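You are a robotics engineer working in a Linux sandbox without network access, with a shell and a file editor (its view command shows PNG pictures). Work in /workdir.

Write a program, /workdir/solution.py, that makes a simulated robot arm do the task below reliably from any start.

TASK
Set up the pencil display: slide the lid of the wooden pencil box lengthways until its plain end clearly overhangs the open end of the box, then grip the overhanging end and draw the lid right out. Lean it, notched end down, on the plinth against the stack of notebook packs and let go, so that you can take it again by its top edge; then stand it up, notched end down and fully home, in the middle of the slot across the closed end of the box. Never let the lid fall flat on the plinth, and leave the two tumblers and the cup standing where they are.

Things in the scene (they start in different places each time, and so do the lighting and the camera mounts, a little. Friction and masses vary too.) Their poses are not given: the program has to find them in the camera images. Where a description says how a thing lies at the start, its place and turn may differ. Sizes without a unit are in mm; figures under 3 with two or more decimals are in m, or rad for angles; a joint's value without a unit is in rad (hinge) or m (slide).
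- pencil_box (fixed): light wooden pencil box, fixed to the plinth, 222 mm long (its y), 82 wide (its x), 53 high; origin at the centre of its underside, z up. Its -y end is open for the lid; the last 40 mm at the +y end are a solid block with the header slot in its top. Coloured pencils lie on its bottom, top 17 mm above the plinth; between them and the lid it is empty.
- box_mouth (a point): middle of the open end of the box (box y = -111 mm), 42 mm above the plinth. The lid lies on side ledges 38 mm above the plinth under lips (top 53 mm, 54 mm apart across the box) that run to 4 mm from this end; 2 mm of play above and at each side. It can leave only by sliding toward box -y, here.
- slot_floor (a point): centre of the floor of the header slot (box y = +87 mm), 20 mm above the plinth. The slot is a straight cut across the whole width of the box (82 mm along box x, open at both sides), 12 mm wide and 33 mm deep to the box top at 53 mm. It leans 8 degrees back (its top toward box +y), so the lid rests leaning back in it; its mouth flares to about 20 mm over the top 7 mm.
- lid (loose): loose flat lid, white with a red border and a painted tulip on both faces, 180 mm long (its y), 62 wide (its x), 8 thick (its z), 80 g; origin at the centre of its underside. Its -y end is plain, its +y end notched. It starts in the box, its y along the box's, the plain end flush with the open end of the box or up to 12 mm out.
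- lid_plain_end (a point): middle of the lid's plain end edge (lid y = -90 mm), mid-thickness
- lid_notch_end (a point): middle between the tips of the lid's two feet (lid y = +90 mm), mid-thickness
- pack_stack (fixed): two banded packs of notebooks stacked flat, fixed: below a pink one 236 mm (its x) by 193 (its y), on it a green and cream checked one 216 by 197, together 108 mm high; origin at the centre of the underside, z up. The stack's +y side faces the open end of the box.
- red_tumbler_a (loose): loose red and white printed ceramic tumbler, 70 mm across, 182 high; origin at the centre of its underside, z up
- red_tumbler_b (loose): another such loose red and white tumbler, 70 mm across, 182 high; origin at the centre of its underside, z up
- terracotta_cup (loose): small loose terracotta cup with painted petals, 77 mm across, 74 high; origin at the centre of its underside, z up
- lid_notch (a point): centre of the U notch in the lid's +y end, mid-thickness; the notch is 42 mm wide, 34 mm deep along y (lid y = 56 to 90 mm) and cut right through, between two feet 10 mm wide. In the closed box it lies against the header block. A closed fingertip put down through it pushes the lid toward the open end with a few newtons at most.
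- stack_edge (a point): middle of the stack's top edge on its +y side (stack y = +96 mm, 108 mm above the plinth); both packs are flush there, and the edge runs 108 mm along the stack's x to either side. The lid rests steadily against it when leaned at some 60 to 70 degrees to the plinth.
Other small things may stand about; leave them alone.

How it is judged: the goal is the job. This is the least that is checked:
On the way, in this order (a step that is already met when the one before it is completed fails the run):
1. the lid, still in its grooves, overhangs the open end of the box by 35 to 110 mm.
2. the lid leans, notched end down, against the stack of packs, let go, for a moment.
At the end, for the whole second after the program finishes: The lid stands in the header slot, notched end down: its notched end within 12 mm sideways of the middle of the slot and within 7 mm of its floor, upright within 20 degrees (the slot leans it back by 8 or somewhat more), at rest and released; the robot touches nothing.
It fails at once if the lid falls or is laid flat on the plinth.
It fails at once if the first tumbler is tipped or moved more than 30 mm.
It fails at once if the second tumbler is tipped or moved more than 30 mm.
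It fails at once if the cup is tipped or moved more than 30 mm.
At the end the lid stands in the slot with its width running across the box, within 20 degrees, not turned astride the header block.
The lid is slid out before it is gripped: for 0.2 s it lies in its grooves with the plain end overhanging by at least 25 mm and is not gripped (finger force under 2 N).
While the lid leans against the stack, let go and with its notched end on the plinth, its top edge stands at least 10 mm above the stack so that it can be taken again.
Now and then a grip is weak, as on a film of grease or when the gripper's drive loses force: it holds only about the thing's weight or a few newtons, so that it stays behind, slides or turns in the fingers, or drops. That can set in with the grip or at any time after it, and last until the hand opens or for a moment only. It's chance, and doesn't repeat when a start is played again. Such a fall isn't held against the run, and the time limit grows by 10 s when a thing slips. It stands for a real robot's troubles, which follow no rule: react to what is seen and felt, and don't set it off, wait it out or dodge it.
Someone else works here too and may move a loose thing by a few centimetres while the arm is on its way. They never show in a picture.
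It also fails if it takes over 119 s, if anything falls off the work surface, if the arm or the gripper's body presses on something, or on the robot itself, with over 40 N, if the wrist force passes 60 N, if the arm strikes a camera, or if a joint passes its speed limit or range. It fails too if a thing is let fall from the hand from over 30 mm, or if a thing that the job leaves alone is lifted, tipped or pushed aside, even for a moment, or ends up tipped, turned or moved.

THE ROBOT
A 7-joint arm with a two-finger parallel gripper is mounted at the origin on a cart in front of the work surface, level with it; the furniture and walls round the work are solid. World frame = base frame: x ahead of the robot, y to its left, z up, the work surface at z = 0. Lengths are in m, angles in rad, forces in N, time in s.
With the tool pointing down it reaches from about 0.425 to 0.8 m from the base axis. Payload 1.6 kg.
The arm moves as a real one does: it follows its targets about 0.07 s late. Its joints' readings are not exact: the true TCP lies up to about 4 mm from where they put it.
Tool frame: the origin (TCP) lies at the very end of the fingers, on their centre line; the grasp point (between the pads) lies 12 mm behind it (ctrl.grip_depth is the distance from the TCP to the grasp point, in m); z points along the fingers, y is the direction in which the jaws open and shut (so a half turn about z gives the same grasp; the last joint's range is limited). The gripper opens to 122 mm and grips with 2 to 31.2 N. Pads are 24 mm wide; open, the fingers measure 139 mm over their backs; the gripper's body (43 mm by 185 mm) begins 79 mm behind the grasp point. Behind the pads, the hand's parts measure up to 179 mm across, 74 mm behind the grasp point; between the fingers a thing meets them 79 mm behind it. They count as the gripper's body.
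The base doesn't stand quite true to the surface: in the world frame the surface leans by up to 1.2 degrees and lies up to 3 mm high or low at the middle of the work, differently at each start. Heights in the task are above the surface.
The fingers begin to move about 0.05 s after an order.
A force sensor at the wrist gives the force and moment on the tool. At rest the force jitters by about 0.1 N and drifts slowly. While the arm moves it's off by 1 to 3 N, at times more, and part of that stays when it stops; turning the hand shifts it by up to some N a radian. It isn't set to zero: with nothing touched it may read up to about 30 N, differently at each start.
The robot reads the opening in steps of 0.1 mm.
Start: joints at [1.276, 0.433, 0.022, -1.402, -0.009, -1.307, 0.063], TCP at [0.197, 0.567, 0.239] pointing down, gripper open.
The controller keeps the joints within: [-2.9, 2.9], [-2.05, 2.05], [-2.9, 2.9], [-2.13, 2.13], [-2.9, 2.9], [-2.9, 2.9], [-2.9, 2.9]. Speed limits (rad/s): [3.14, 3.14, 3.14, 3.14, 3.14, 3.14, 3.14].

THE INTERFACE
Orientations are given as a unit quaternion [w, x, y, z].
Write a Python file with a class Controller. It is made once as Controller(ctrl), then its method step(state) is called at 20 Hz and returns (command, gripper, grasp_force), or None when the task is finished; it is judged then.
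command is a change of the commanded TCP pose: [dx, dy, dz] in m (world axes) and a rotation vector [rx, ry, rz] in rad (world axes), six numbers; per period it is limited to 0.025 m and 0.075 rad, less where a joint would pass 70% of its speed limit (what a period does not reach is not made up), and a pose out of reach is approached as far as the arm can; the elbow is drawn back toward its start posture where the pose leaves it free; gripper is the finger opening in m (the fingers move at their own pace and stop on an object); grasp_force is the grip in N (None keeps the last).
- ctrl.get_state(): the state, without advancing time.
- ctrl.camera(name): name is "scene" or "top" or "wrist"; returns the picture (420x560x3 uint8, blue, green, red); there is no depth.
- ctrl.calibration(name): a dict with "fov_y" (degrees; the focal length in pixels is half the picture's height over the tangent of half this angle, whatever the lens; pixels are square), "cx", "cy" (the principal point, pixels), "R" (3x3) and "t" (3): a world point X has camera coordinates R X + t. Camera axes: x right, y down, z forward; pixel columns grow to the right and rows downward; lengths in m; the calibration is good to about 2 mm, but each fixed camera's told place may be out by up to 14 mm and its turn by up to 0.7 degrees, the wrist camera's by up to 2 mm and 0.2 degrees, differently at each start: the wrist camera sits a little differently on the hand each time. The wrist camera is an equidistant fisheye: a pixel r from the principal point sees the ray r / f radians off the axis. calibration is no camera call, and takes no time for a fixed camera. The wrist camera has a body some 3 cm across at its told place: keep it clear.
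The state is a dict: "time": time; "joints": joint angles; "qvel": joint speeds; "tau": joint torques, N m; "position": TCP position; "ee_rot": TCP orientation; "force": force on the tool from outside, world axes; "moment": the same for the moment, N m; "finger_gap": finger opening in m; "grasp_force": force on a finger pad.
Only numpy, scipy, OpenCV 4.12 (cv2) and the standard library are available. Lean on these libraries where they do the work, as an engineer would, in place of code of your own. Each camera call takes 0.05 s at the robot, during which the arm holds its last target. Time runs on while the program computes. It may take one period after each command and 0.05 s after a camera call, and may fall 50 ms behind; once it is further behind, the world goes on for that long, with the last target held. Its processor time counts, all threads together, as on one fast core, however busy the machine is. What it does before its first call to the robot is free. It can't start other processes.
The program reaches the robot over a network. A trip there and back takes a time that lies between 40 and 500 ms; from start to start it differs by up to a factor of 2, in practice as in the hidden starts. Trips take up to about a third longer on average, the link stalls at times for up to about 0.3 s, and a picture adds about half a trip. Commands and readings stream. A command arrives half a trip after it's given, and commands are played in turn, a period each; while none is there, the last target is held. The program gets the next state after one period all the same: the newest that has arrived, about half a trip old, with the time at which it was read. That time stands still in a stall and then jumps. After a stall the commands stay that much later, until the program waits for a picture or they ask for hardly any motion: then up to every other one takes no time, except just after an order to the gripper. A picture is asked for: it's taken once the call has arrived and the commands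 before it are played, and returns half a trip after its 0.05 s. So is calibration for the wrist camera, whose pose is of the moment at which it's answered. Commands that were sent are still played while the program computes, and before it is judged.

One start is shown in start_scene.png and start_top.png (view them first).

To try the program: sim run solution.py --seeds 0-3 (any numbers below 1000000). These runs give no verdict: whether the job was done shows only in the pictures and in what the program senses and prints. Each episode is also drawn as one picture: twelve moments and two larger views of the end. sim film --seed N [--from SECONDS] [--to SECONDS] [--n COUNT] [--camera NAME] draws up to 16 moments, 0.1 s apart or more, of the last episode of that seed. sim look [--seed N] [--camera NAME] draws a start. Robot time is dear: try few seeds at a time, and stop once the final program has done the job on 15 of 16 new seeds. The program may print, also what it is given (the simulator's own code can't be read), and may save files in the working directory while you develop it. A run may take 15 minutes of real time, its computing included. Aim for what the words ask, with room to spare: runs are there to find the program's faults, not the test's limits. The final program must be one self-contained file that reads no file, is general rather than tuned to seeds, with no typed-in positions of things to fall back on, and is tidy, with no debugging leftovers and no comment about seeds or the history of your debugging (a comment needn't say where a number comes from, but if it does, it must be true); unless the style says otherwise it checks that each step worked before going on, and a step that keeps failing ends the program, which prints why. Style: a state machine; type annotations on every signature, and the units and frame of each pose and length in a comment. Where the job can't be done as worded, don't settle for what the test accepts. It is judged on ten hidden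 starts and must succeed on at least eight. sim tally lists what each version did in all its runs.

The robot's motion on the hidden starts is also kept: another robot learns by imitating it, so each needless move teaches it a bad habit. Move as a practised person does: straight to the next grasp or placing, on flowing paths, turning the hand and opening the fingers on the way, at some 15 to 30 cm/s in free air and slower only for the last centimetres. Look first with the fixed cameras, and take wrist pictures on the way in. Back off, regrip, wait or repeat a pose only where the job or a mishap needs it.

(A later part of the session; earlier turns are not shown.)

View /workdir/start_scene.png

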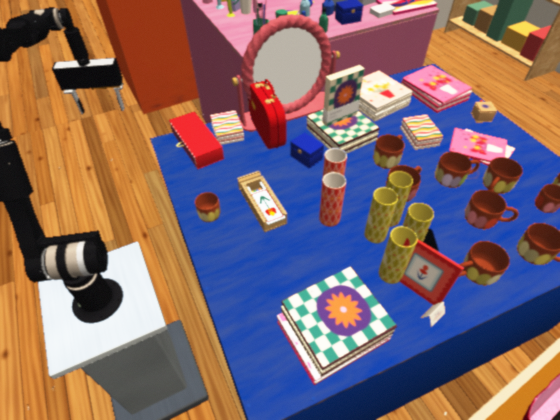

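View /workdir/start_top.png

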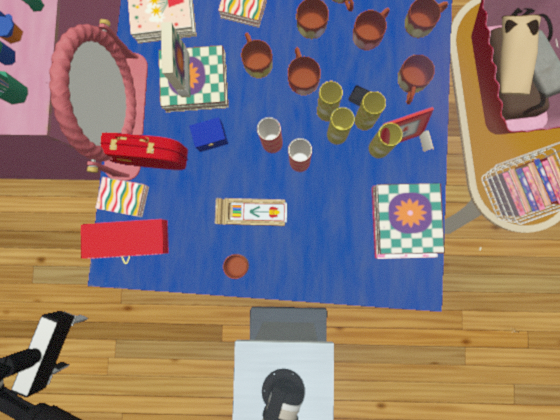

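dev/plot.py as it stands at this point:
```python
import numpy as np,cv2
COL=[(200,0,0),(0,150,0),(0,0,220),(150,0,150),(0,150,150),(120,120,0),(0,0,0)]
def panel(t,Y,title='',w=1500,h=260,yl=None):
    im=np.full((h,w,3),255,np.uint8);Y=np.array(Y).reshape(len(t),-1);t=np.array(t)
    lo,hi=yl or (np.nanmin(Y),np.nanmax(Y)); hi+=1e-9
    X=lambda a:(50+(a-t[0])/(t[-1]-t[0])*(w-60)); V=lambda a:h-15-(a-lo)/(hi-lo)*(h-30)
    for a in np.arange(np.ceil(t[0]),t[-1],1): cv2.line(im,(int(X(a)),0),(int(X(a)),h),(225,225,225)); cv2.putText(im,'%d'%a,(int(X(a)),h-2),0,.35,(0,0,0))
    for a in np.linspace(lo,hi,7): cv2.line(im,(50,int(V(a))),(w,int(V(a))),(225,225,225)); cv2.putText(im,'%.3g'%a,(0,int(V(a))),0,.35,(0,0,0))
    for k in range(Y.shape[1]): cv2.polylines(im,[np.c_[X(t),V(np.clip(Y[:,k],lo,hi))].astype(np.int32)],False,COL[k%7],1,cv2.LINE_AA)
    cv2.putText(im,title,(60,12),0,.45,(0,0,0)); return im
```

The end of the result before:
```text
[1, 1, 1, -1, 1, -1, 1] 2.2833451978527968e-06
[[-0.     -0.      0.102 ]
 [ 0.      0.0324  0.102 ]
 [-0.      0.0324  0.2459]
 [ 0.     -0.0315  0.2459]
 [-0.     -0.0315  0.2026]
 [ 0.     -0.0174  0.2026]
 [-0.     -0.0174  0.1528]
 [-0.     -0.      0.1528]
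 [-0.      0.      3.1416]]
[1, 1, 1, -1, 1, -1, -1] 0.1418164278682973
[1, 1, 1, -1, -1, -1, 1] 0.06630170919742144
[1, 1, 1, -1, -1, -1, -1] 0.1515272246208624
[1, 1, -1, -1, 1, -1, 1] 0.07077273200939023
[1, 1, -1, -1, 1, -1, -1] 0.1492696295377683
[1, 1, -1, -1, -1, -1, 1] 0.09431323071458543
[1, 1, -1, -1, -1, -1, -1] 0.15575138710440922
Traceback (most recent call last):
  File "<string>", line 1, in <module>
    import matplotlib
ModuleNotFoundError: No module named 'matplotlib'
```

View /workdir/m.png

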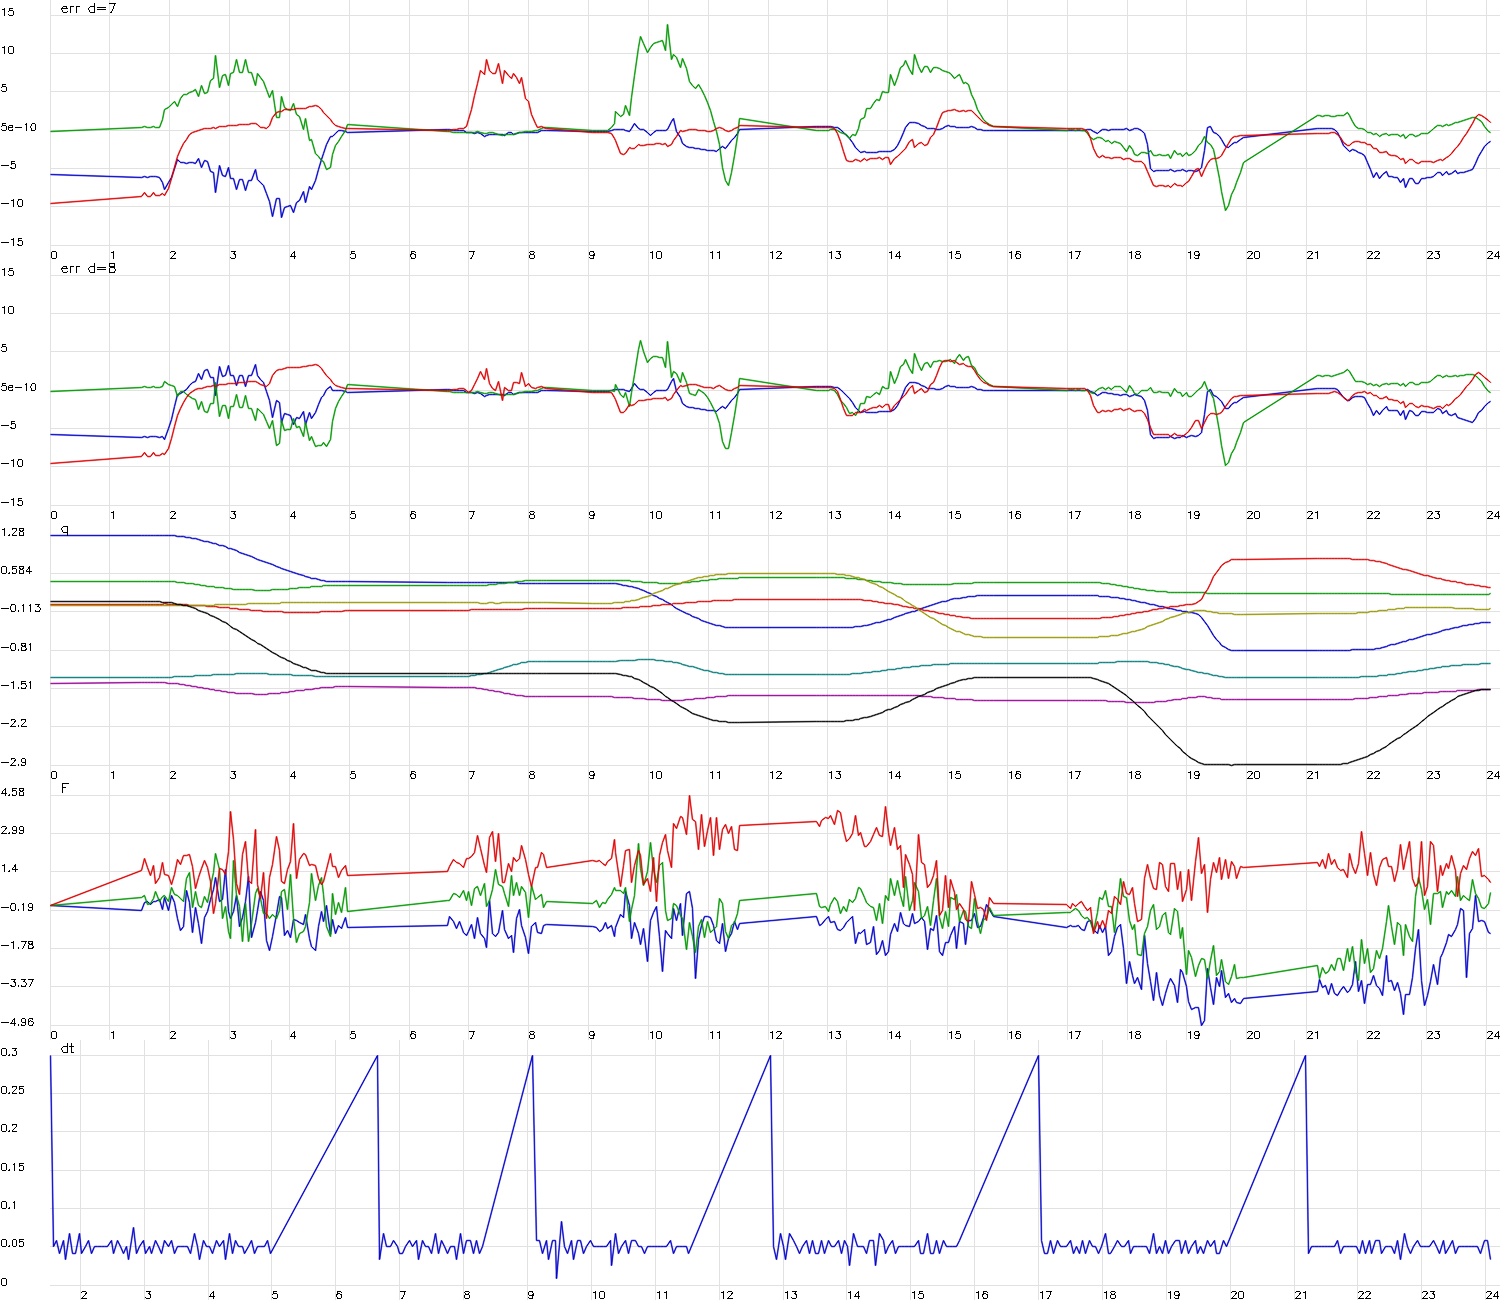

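```bash
cd /workdir; cat > dev/v3.py <<'EOF'
import pickle,numpy as np,cv2
log,shots=pickle.load(open('data/probe1.pkl','rb'))
W=[s for s in shots if s['name']=='wrist']
z=lambda im,x,y,w,h,k:cv2.resize(im[y:y+h,x:x+w],None,fx=k,fy=k,interpolation=cv2.INTER_CUBIC)
cv2.imwrite('m.png',np.hstack([z(W[2]['im'],260,100,200,280,4),z(W[3]['im'],240,0,200,280,4)]))
cv2.imwrite('m2.png',np.hstack([z(W[4]['im'],130,100,270,220,3),z(W[5]['im'],0,100,200,220,3)]))
EOF
python3 dev/v3.py
```

View /workdir/m.png

View /workdir/m2.png

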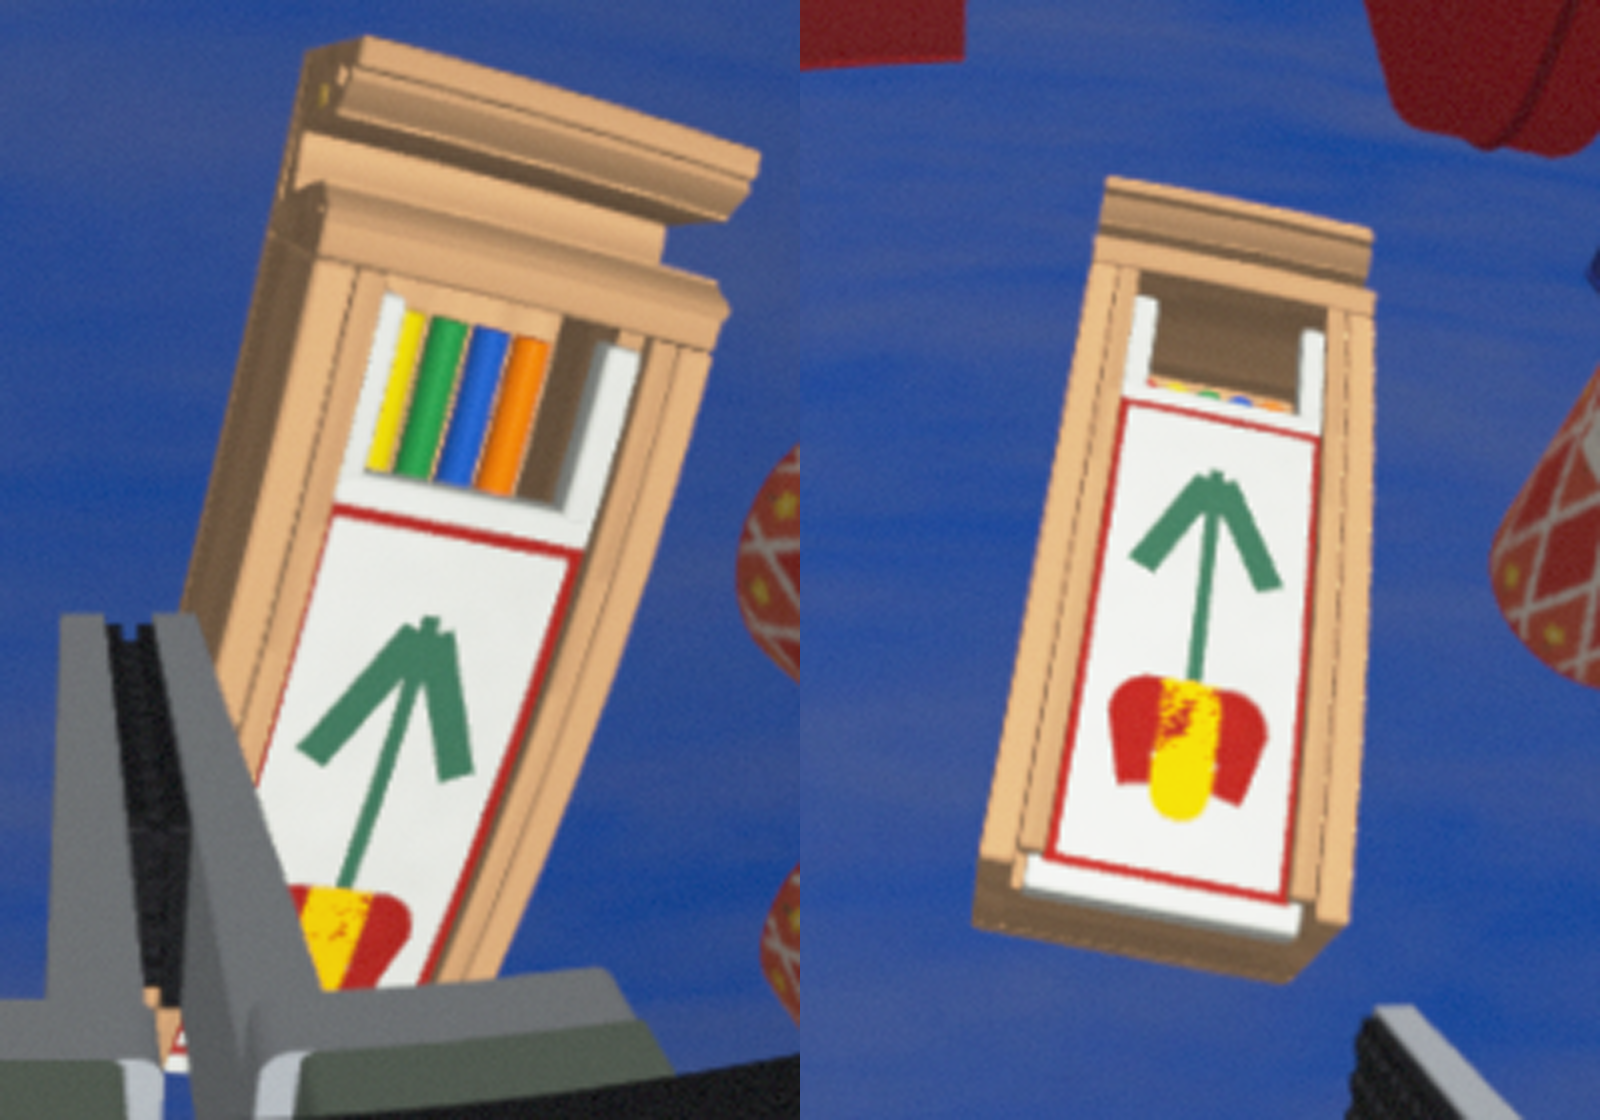

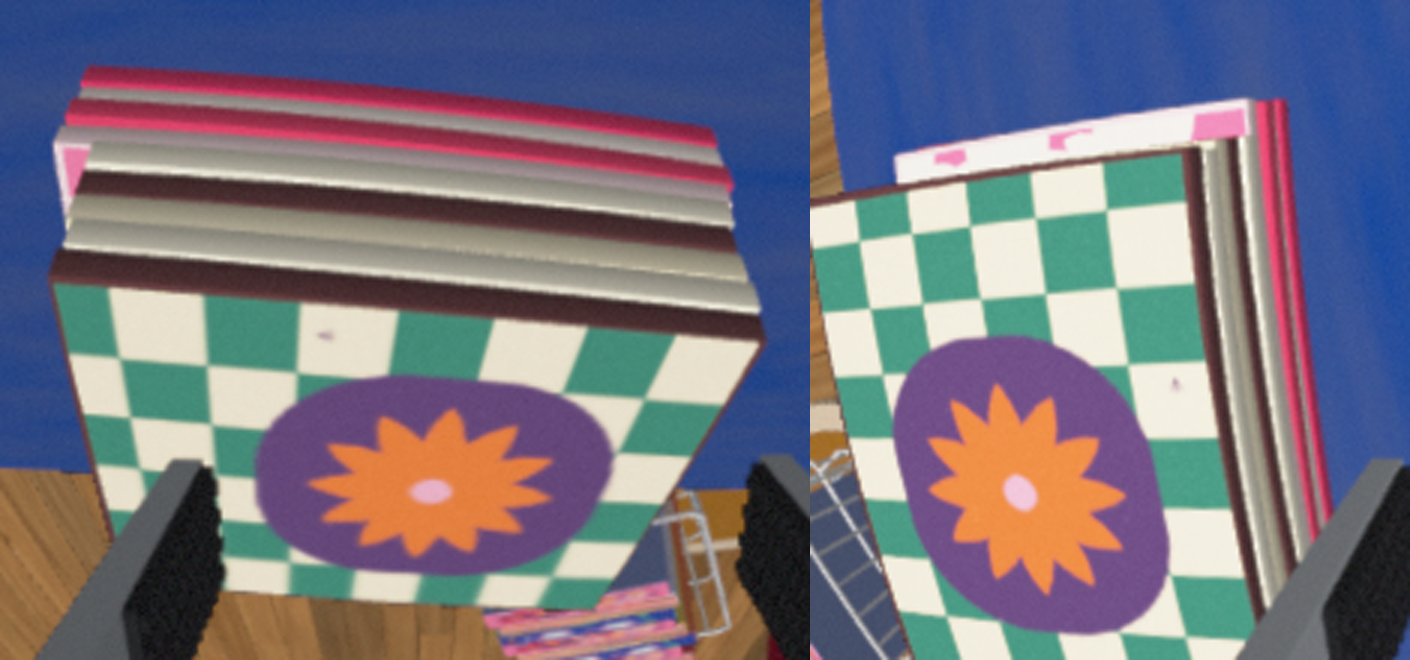

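```bash
cd /workdir; cat > dev/geo.py <<'EOF'
import pickle,numpy as np,cv2
from scipy.spatial.transform import Rotation as Rot
np.set_printoptions(precision=4,suppress=True,linewidth=200)
def proj(s,X):
    c=s['cal'];f=210/np.tan(np.radians(c['fov_y'])/2);Y=X@c['R'].T+c['t']
    if s['name']=='wrist':
        r=np.hypot(Y[...,0],Y[...,1])+1e-12;k=f*np.arctan2(r,Y[...,2])/r
    else:k=f/Y[...,2]
    return np.stack([c['cx']+k*Y[...,0],c['cy']+k*Y[...,1]],-1)
def ray(s,u,v,z):
    c=s['cal'];f=210/np.tan(np.radians(c['fov_y'])/2);x,y=(u-c['cx'])/f,(v-c['cy'])/f
    if s['name']=='wrist': r=np.hypot(x,y);d=np.array([x/r*np.sin(r),y/r*np.sin(r),np.cos(r)])
    else:d=np.array([x,y,1])
    d=c['R'].T@d;C=-c['R'].T@c['t'];return C+d*(z-C[2])/d[2]
def rect(s,R,p,xr,yr,z,k=4,grid=10):
    xs=np.arange(xr[0],xr[1],1/k);ys=np.arange(yr[1],yr[0],-1/k);X,Y=np.meshgrid(xs,ys)
    uv=proj(s,np.stack([X,Y,X*0+z],-1)/1000@R.T+p).astype(np.float32)
    im=cv2.remap(s['im'],uv[...,0],uv[...,1],cv2.INTER_CUBIC);o=im.copy()
    for a in range(-300,300,grid):
        cv2.line(o,(int((a-xr[0])*k),0),(int((a-xr[0])*k),9999),(0,0,0));cv2.line(o,(0,int((yr[1]-a)*k)),(9999,int((yr[1]-a)*k)),(0,0,0))
    im=cv2.addWeighted(im,.75,o,.25,0)
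    for a in range(-300,300,2*grid):
        cv2.putText(im,str(a),(int((a-xr[0])*k),10),0,.35,(0,255,255));cv2.putText(im,str(a),(0,int((yr[1]-a)*k)),0,.35,(0,255,255))
    return im
EOF
cat > dev/v4.py <<'EOF'
import sys; sys.path.insert(0,'dev')
from geo import *
log,shots=pickle.load(open('data/probe1.pkl','rb'))
W=[s for s in shots if s['name']=='wrist']
a=ray(W[3],240+(1107-800)/4,178/4,.053);b=ray(W[3],240+(1372-800)/4,229/4,.053);c=ray(W[3],240+(980-800)/4,858/4,.053);d=ray(W[3],240+(1350-800)/4,922/4,.053)
print(a,b,c,d,np.linalg.norm(a-b),np.linalg.norm(a-c))
p=(a+b+c+d)/4;p[2]=0;v=a+b-c-d;yaw=np.arctan2(-v[0],v[1]);R=Rot.from_euler('z',yaw).as_matrix();print(p,yaw)
cv2.imwrite('m.png',np.hstack([rect(W[i],R,p,(-50,50),(-125,125),46) for i in (1,2,3,6)]))
e=ray(W[4],130+55/3,100+283/3,.108);f=ray(W[4],130+762/3,100+345/3,.108);print(e,f,np.linalg.norm(e-f))
ys=np.arctan2(*(f-e)[[1,0]]);Rs=Rot.from_euler('z',ys).as_matrix();ps=(e+f)/2-Rs@[0,.096,.108];print(ps,ys,R.T@(ps-p))
cv2.imwrite('m2.png',np.hstack([rect(s,Rs,ps,(-125,125),(-125,125),108,2.5) for s in (W[4],W[5],shots[0])]))
T=shots[0]
pb=ray(T,245,203,.05);print(pb)
for uv in[(238,157),(277,143)]:print(R.T@(ray(T,*uv,.182)-pb))
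EOF
python3 dev/v4.py
```

View /workdir/m.png

View /workdir/m2.png

```text
[0.5828 0.2578 0.053 ] [0.6642 0.2425 0.053 ] [0.5385 0.0378 0.053 ] [0.6192 0.0225 0.053 ] 0.08276506575580184 0.2243597171108815
[0.6012 0.1402 0.    ] -0.20025614289711066
[ 0.4207 -0.2461  0.108 ] [ 0.6301 -0.2754  0.108 ] 0.2113977855269166
[ 0.5121 -0.3558 -0.    ] -0.13888671286901158 [ 0.0114 -0.5038 -0.    ]
[0.6051 0.1403 0.05  ]
[0.1194 0.0303 0.132 ]
[ 0.1828 -0.074   0.132 ]
```

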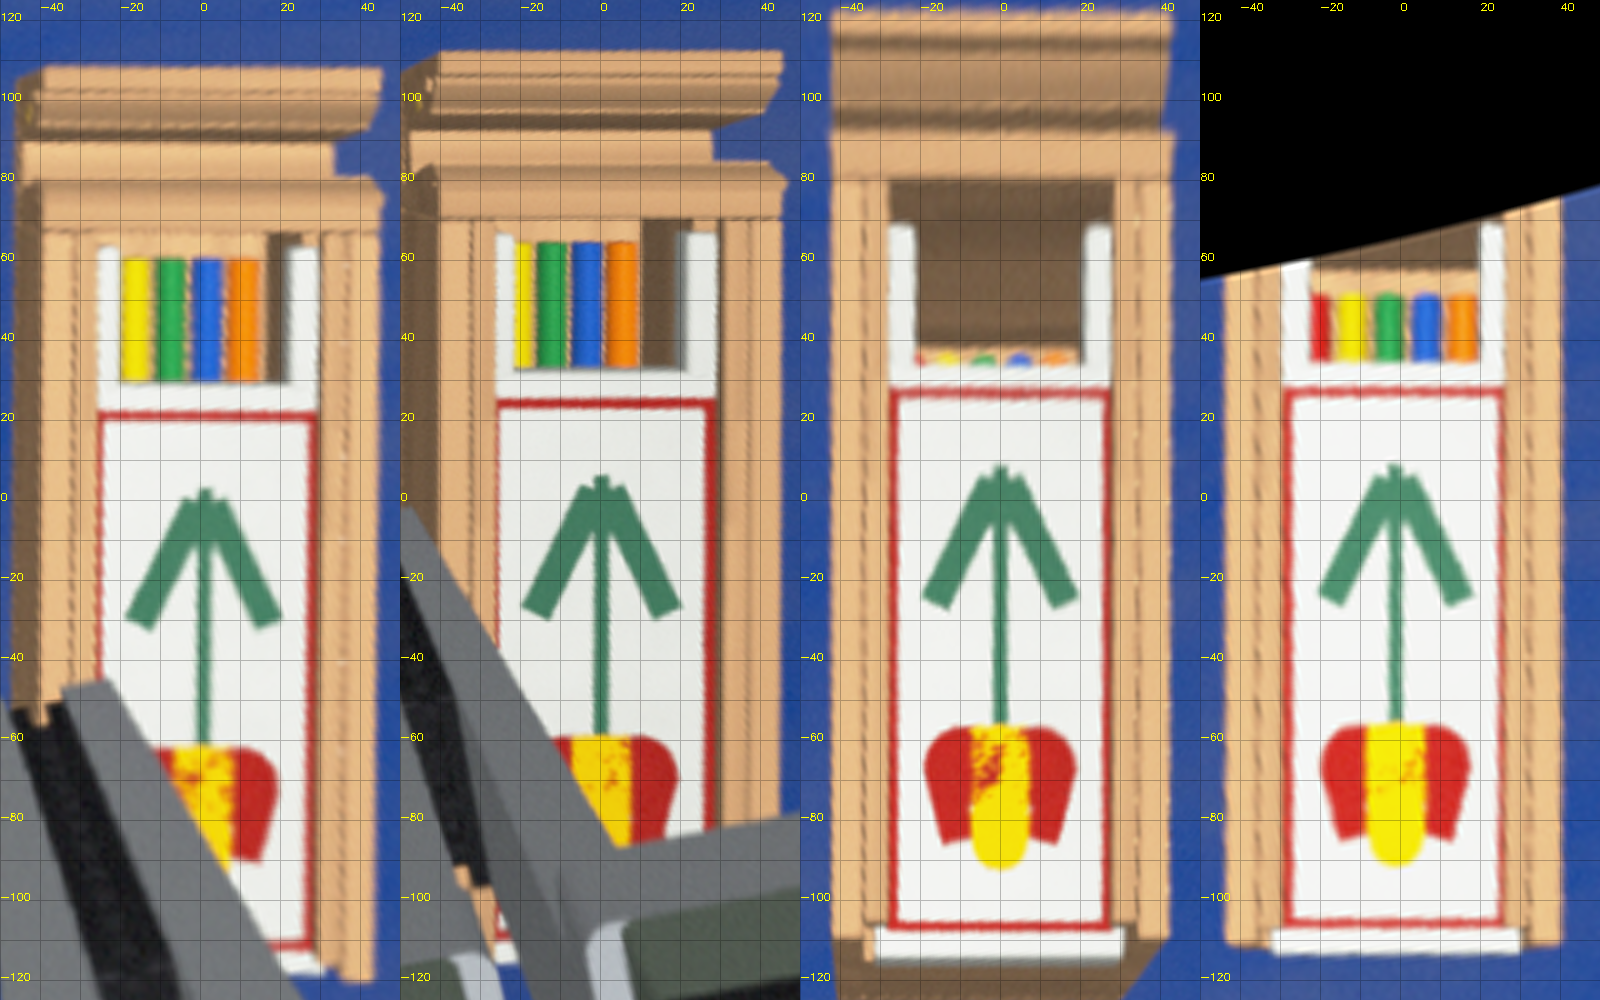

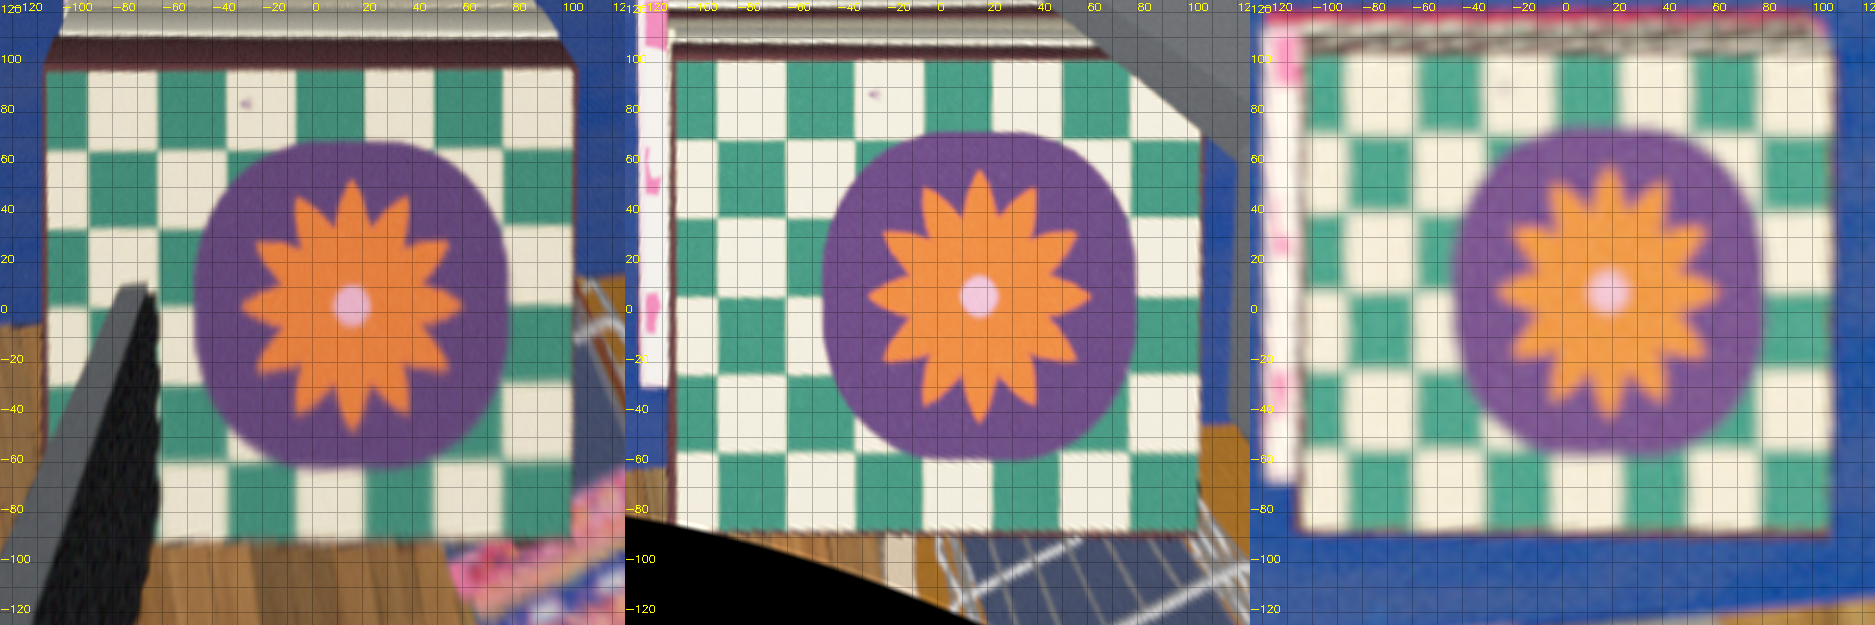

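```bash
cd /workdir; mkdir -p data/top; for s in $(seq 0 47); do f=$(sim look --seed $s --camera top | sed 's/picture: //'); mv $f data/top/$s.png; done; rm pics/look_*
cat > dev/v5.py <<'EOF'
import sys; sys.path.insert(0,'dev')
from geo import *
log,shots=pickle.load(open('data/probe1.pkl','rb'))
T=shots[0]
def ortho(s,z,k=0.002):
    X,Y=np.meshgrid(np.arange(.3,1.0,k),np.arange(-.6,.5,k));uv=proj(s,np.stack([X,Y,X*0+z],-1)).astype(np.float32)
    return cv2.remap(s['im'],uv[...,0],uv[...,1],cv2.INTER_LINEAR)
out=[]
for i in range(48):
    T['im']=cv2.imread(f'data/top/{i}.png')
    o=ortho(T,.05).astype(int);b,g,r=o.transpose(2,0,1)
    m=((g>b-10)&(g>.66*r)&(g>110)).astype(np.uint8);m=cv2.morphologyEx(m,cv2.MORPH_CLOSE,np.ones((3,3)))
    best=None
    for c in cv2.findContours(m,cv2.RETR_EXTERNAL,cv2.CHAIN_APPROX_NONE)[0]:
        (cx,cy),(w,h),a=cv2.minAreaRect(c)
        if w>h:w,h,a=h,w,a-90
        e=abs(w*2-86)+abs(h*2-226)
        if best is None or e<best[0]:best=(e,cx,cy,a)
    e,cx,cy,a=best;p=np.array([.3+cx*.002,-.6+cy*.002]);Rb=Rot.from_euler('z',a,degrees=True).as_matrix()[:2,:2]
    o=ortho(T,.182);gr=cv2.cvtColor(o,cv2.COLOR_BGR2HSV);m=((gr[...,1]<60)&(gr[...,2]>70)).astype(np.float32)
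    Y,X=np.mgrid[-24:25,-24:25];rr=np.hypot(X,Y);K=(rr<15)/np.sum(rr<15)-(rr>19)*(rr<24)/np.sum((rr>19)*(rr<24))
    sc=cv2.filter2D(m,-1,K.astype(np.float32));tu=[]
    for k in range(2):
        _,v,_,l=cv2.minMaxLoc(sc);cv2.circle(sc,l,25,-1,-1);tu.append(Rb.T@(np.array([.3+l[0]*.002,-.6+l[1]*.002])-p)*1000)
    o=ortho(T,.108);h=cv2.cvtColor(o,cv2.COLOR_BGR2HSV);m=((h[...,0]>125)&(h[...,0]<150)&(h[...,1]>70)).astype(np.uint8);m[300:]=0
    n,l,st,ce=cv2.connectedComponentsWithStats(m);k=1+np.argmax(st[1:,4]);ps=np.array([.3,-.6])+ce[k]*.002
    print(i,round(e),p,round(a,1),np.round(tu[0]),np.round(tu[1]),ps,np.round(Rb.T@(ps-p)*1000))
o=ortho(T,.182);cv2.imwrite('m.png',cv2.resize(o,None,fx=2,fy=2))
EOF
python3 dev/v5.py
```

View /workdir/m.png

```text
0 2 [0.605  0.1451] -11.4 [186. -78.] [128.  27.] [ 0.5311 -0.3502] [  26. -500.]
1 9 [0.5185 0.1661] 10.0 [ 270. -123.] [ 270. -249.] [ 0.6157 -0.3233] [  11. -499.]
2 1 [0.6231 0.2186] -7.9 [ 201. -161.] [161. -51.] [ 0.547  -0.2787] [  -7. -503.]
3 3 [0.9607 0.3238] 3.2 [ -55. -287.] [-190. -312.] [ 0.6467 -0.3829] [-353. -688.]
4 9 [0.5676 0.246 ] -8.4 [ 234. -200.] [186. -78.] [ 0.4985 -0.2341] [   2. -485.]
5 4 [0.5601 0.1523] -4.6 [ 268. -163.] [238. -64.] [ 0.5148 -0.3523] [  -5. -507.]
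6 1 [0.6587 0.1071] -4.6 [235. -60.] [ 154. -147.] [ 0.6268 -0.3804] [   8. -489.]
7 5 [0.5757 0.1999] -5.8 [185. -60.] [ 217. -153.] [ 0.557  -0.2966] [  32. -496.]
8 5 [0.5575 0.1787] 7.1 [ 188. -125.] [ 234. -242.] [ 0.6306 -0.3275] [  10. -511.]
9 4 [0.5608 0.1938] 4.8 [ 236. -268.] [ 225. -153.] [ 0.6397 -0.3147] [  36. -513.]
10 7 [0.6184 0.1562] -6.7 [ 173. -155.] [174. -12.] [ 0.592  -0.3346] [  31. -491.]
11 4 [0.6022 0.183 ] -11.3 [ 197. -151.] [195. -50.] [ 0.5039 -0.2937] [  -3. -487.]
12 6 [0.6303 0.2176] -9.9 [ 169. -224.] [198. -77.] [ 0.55   -0.2518] [   1. -476.]
13 4 [0.5315 0.2356] -5.1 [ 311. -129.] [ 282. -228.] [ 0.4799 -0.2481] [  -9. -486.]
14 8 [0.5616 0.1903] 8.5 [ 182. -230.] [189. -89.] [ 0.6654 -0.3026] [  30. -503.]
15 6 [0.954 0.323] 0.0 [-164. -337.] [-174. -229.] [ 0.5123 -0.336 ] [-442. -659.]
16 4 [0.956 0.316] 0.0 [-132. -360.] [-148. -232.] [ 0.5467 -0.2836] [-409. -600.]
17 8 [0.5223 0.1375] -2.6 [ 261. -152.] [286. -45.] [ 0.5215 -0.358 ] [  21. -495.]
18 3 [0.5589 0.2302] -9.5 [ 274. -216.] [277. -72.] [ 0.4986 -0.2591] [  21. -493.]
19 3 [0.6507 0.2079] -9.0 [ 173. -213.] [137. -63.] [ 0.5899 -0.2868] [  18. -498.]
20 12 [0.952 0.348] 0.0 [-138. -336.] [-150. -242.] [ 0.6112 -0.1957] [-341. -544.]
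21 5 [0.5914 0.2056] -11.0 [192. -20.] [ 246. -196.] [ 0.497  -0.2622] [  -4. -477.]
22 4 [0.5382 0.2432] 1.8 [ 219. -296.] [ 232. -117.] [ 0.587  -0.2654] [  33. -510.]
23 4 [0.5762 0.2761] -10.7 [ 197. -109.] [ 277. -196.] [ 0.4874 -0.2037] [   2. -488.]
24 4 [0.655 0.207] 0.0 [ 173. -269.] [ 117. -101.] [ 0.6438 -0.2839] [ -11. -491.]
25 8 [0.5989 0.2245] -4.6 [ 221. -167.] [187. -66.] [ 0.5872 -0.2831] [  29. -507.]
26 5 [0.4881 0.2117] 4.1 [ 269. -219.] [278. -96.] [ 0.5233 -0.2794] [   0. -492.]
27 5 [0.574  0.1662] -6.0 [ 245. -148.] [227. -41.] [ 0.5247 -0.3314] [   3. -500.]
28 10 [0.5429 0.1662] -9.8 [ 269. -118.] [395. -60.] [ 0.4983 -0.3336] [  41. -500.]
29 10 [0.5305 0.1312] -5.9 [273. -98.] [208. -12.] [ 0.4884 -0.3776] [  10. -510.]
30 6 [0.608 0.191] 0.0 [ 184. -233.] [170. -85.] [ 0.6092 -0.3102] [   1. -501.]
31 6 [0.957 0.332] 0.0 [-147. -326.] [-153. -208.] [ 0.4961 -0.2539] [-461. -586.]
32 3 [0.4919 0.2412] -4.4 [ 307. -182.] [338. -86.] [ 0.4794 -0.2454] [  25. -486.]
33 7 [0.4688 0.1304] -5.6 [326. -71.] [250. -32.] [ 0.4362 -0.3763] [  17. -507.]
34 3 [0.5618 0.2093] 4.1 [ 270. -241.] [ 229. -104.] [ 0.633  -0.2845] [  36. -498.]
35 4 [0.954 0.33 ] 0.0 [-154. -358.] [-220. -264.] [ 0.6135 -0.3626] [-341. -693.]
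36 3 [0.4988 0.0985] -2.4 [271. -95.] [410. -49.] [ 0.5123 -0.4105] [  35. -508.]
37 6 [0.952 0.315] 0.0 [-174. -333.] [-138. -231.] [ 0.4701 -0.3515] [-482. -667.]
38 9 [0.586  0.1346] 2.0 [ 206. -176.] [167. -42.] [ 0.6222 -0.3682] [  19. -504.]
39 2 [0.955 0.316] 0.0 [-133. -360.] [-149. -256.] [ 0.538  -0.3629] [-417. -679.]
40 4 [0.5534 0.2062] -11.8 [ 283. -217.] [229. -77.] [ 0.4602 -0.2856] [   9. -501.]
41 7 [0.5738 0.2236] 6.2 [ 183. -227.] [ 192. -137.] [ 0.6446 -0.2341] [  21. -463.]
42 2 [0.5352 0.199 ] 1.9 [ 194. -203.] [260. -90.] [ 0.5847 -0.3133] [  33. -514.]
43 6 [0.954 0.333] 0.0 [-186. -345.] [-160. -233.] [ 0.5964 -0.3186] [-358. -652.]
44 3 [0.4715 0.2145] 10.1 [ 254. -275.] [ 330. -132.] [ 0.5643 -0.2649] [   8. -488.]
45 3 [0.5114 0.2555] 6.8 [ 226. -274.] [ 219. -108.] [ 0.5915 -0.2402] [  21. -502.]
46 10 [0.959 0.32 ] 0.0 [-149. -374.] [-159. -228.] [ 0.6659 -0.3532] [-293. -673.]
47 9 [0.627  0.2672] -7.5 [ 211. -274.] [ 205. -127.] [ 0.595  -0.2328] [  34. -500.]
```

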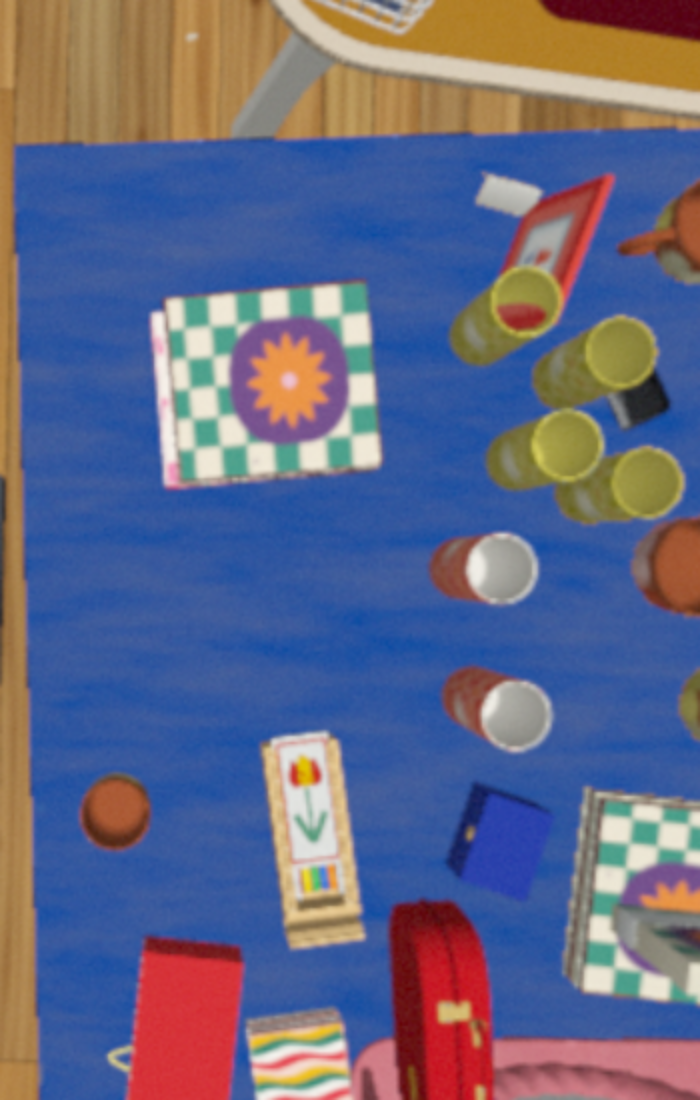

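```bash
cd /workdir; cat >> dev/geo.py <<'EOF'
def qR(q): return Rot.from_quat([q[1],q[2],q[3],q[0]])
OFF=np.array([[0,0,.102],[0,.0324,.102],[0,.0324,.2459],[0,-.0315,.2459],[0,-.0315,.2026],[0,-.0174,.2026],[0,-.0174,.1528],[0,0,.1528]])
AX=np.array([[0,0,1],[0,1,0],[0,0,1],[0,-1,0],[0,0,1],[0,-1,0],[0,0,1.]])
def fk(q):
    R=np.eye(3);p=np.zeros(3);ps=[];zs=[]
    for i in range(7):
        p=p+R@OFF[i];ps.append(p);zs.append(R@AX[i]);R=R@Rot.from_rotvec(AX[i]*q[i]).as_matrix()
    p=p+R@OFF[7];R=R@np.diag([-1,-1,1.]);zs=np.array(zs)
    return p,R,np.vstack([np.cross(zs,p-np.array(ps)).T,zs.T])
EOF
cat > dev/v6.py <<'EOF'
import sys; sys.path.insert(0,'dev')
from geo import *
from plot import *
log,shots=pickle.load(open('data/probe1.pkl','rb'))
t=np.array([l[0]['time'] for l in log]);Q=np.array([l[0]['joints'] for l in log]);V=np.array([l[0]['qvel'] for l in log]);TA=np.array([l[0]['tau'] for l in log])
P=np.array([l[0]['position'] for l in log])
p0,R0,_=fk([1.276, 0.433, 0.022, -1.402, -0.009, -1.307, 0.063]);print(p0)
dR=Rot.from_quat(log[0][2]).inv()*Rot.from_matrix(R0)
C=np.array([l[1] for l in log])+[.0055,.0005,.0096]
sel=(t>9)&(t<16)
cv2.imwrite('m.png',np.vstack([panel(t[sel],np.c_[P[sel,1],C[sel,1]],'y',h=400),panel(t[sel],V[sel],'qvel',h=400),panel(t[sel],TA[sel]-TA[sel][0],'tau',h=400)]))
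for i in np.where((t>10.8)&(t<11.6))[0]: print(round(t[i],3),P[i]*1000,C[i]*1000,V[i])
EOF
python3 dev/v6.py
```

View /workdir/m.png

```text
[0.1971 0.5665 0.2384]
10.833 [533.0629   7.6298 146.4229] [535.5    -26.2938 149.2794] [-0.4638  0.1322  0.0758  0.117   0.2513 -0.3046 -0.4512]
10.883 [532.9961   1.5674 146.9224] [535.5   -28.05  149.455] [-0.4368  0.1341  0.0755  0.1191  0.2252 -0.2972 -0.4093]
10.933 [532.9405  -4.1879 147.405 ] [535.5    -29.1312 149.5631] [-0.4079  0.1331  0.0735  0.1183  0.1974 -0.2827 -0.3676]
10.983 [532.8908  -9.6632 147.8447] [535.5 -29.5 149.6] [-0.3796  0.1289  0.0715  0.1147  0.1737 -0.2678 -0.3276]
11.033 [532.8427 -14.865  148.252 ] [535.5 -29.5 149.6] [-0.3545  0.1213  0.0701  0.1103  0.1482 -0.2466 -0.2873]
11.083 [532.7794 -19.7986 148.6137] [535.5 -29.5 149.6] [-0.3276  0.113   0.0672  0.1031  0.1256 -0.2267 -0.2491]
11.133 [532.7154 -24.1535 149.1832] [535.5 -29.5 149.6] [-0.3099  0.1125  0.0698  0.1099  0.1594 -0.238  -0.1964]
11.183 [533.1077 -28.218  149.6583] [535.5 -29.5 149.6] [-0.2794  0.1109  0.0636  0.1062  0.1166 -0.19   -0.1583]
11.242 [533.3942 -33.0024 149.6606] [535.5 -29.5 149.6] [-0.145   0.0919 -0.0535  0.0785  0.0474 -0.1249 -0.104 ]
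11.283 [533.0576 -35.7308 149.5571] [535.5 -29.5 149.6] [-0.1616  0.0731  0.0451  0.0641  0.0435 -0.1335 -0.0586]
11.333 [533.5755 -36.7459 149.4378] [535.5 -29.5 149.6] [-0.0707  0.0592  0.0741  0.0465  0.065  -0.0755 -0.0562]
11.383 [534.0729 -35.0765 149.5992] [535.5 -29.5 149.6] [-0.0144  0.0274  0.0859  0.0193  0.0246 -0.0426 -0.021 ]
11.433 [534.5373 -32.8567 149.7668] [535.5 -29.5 149.6] [-0.0048  0.0115  0.1004  0.0096  0.0085 -0.0112  0.0022]
11.483 [535.0913 -30.3324 149.9528] [535.5 -29.5 149.6] [-0.0018  0.0051  0.117   0.0027  0.0057 -0.0049  0.0149]
11.525 [535.5591 -28.0389 150.1613] [535.5    -29.7013 149.671 ] [ 0.0632  0.0075  0.0253  0.0067 -0.0271  0.0096  0.0301]
```

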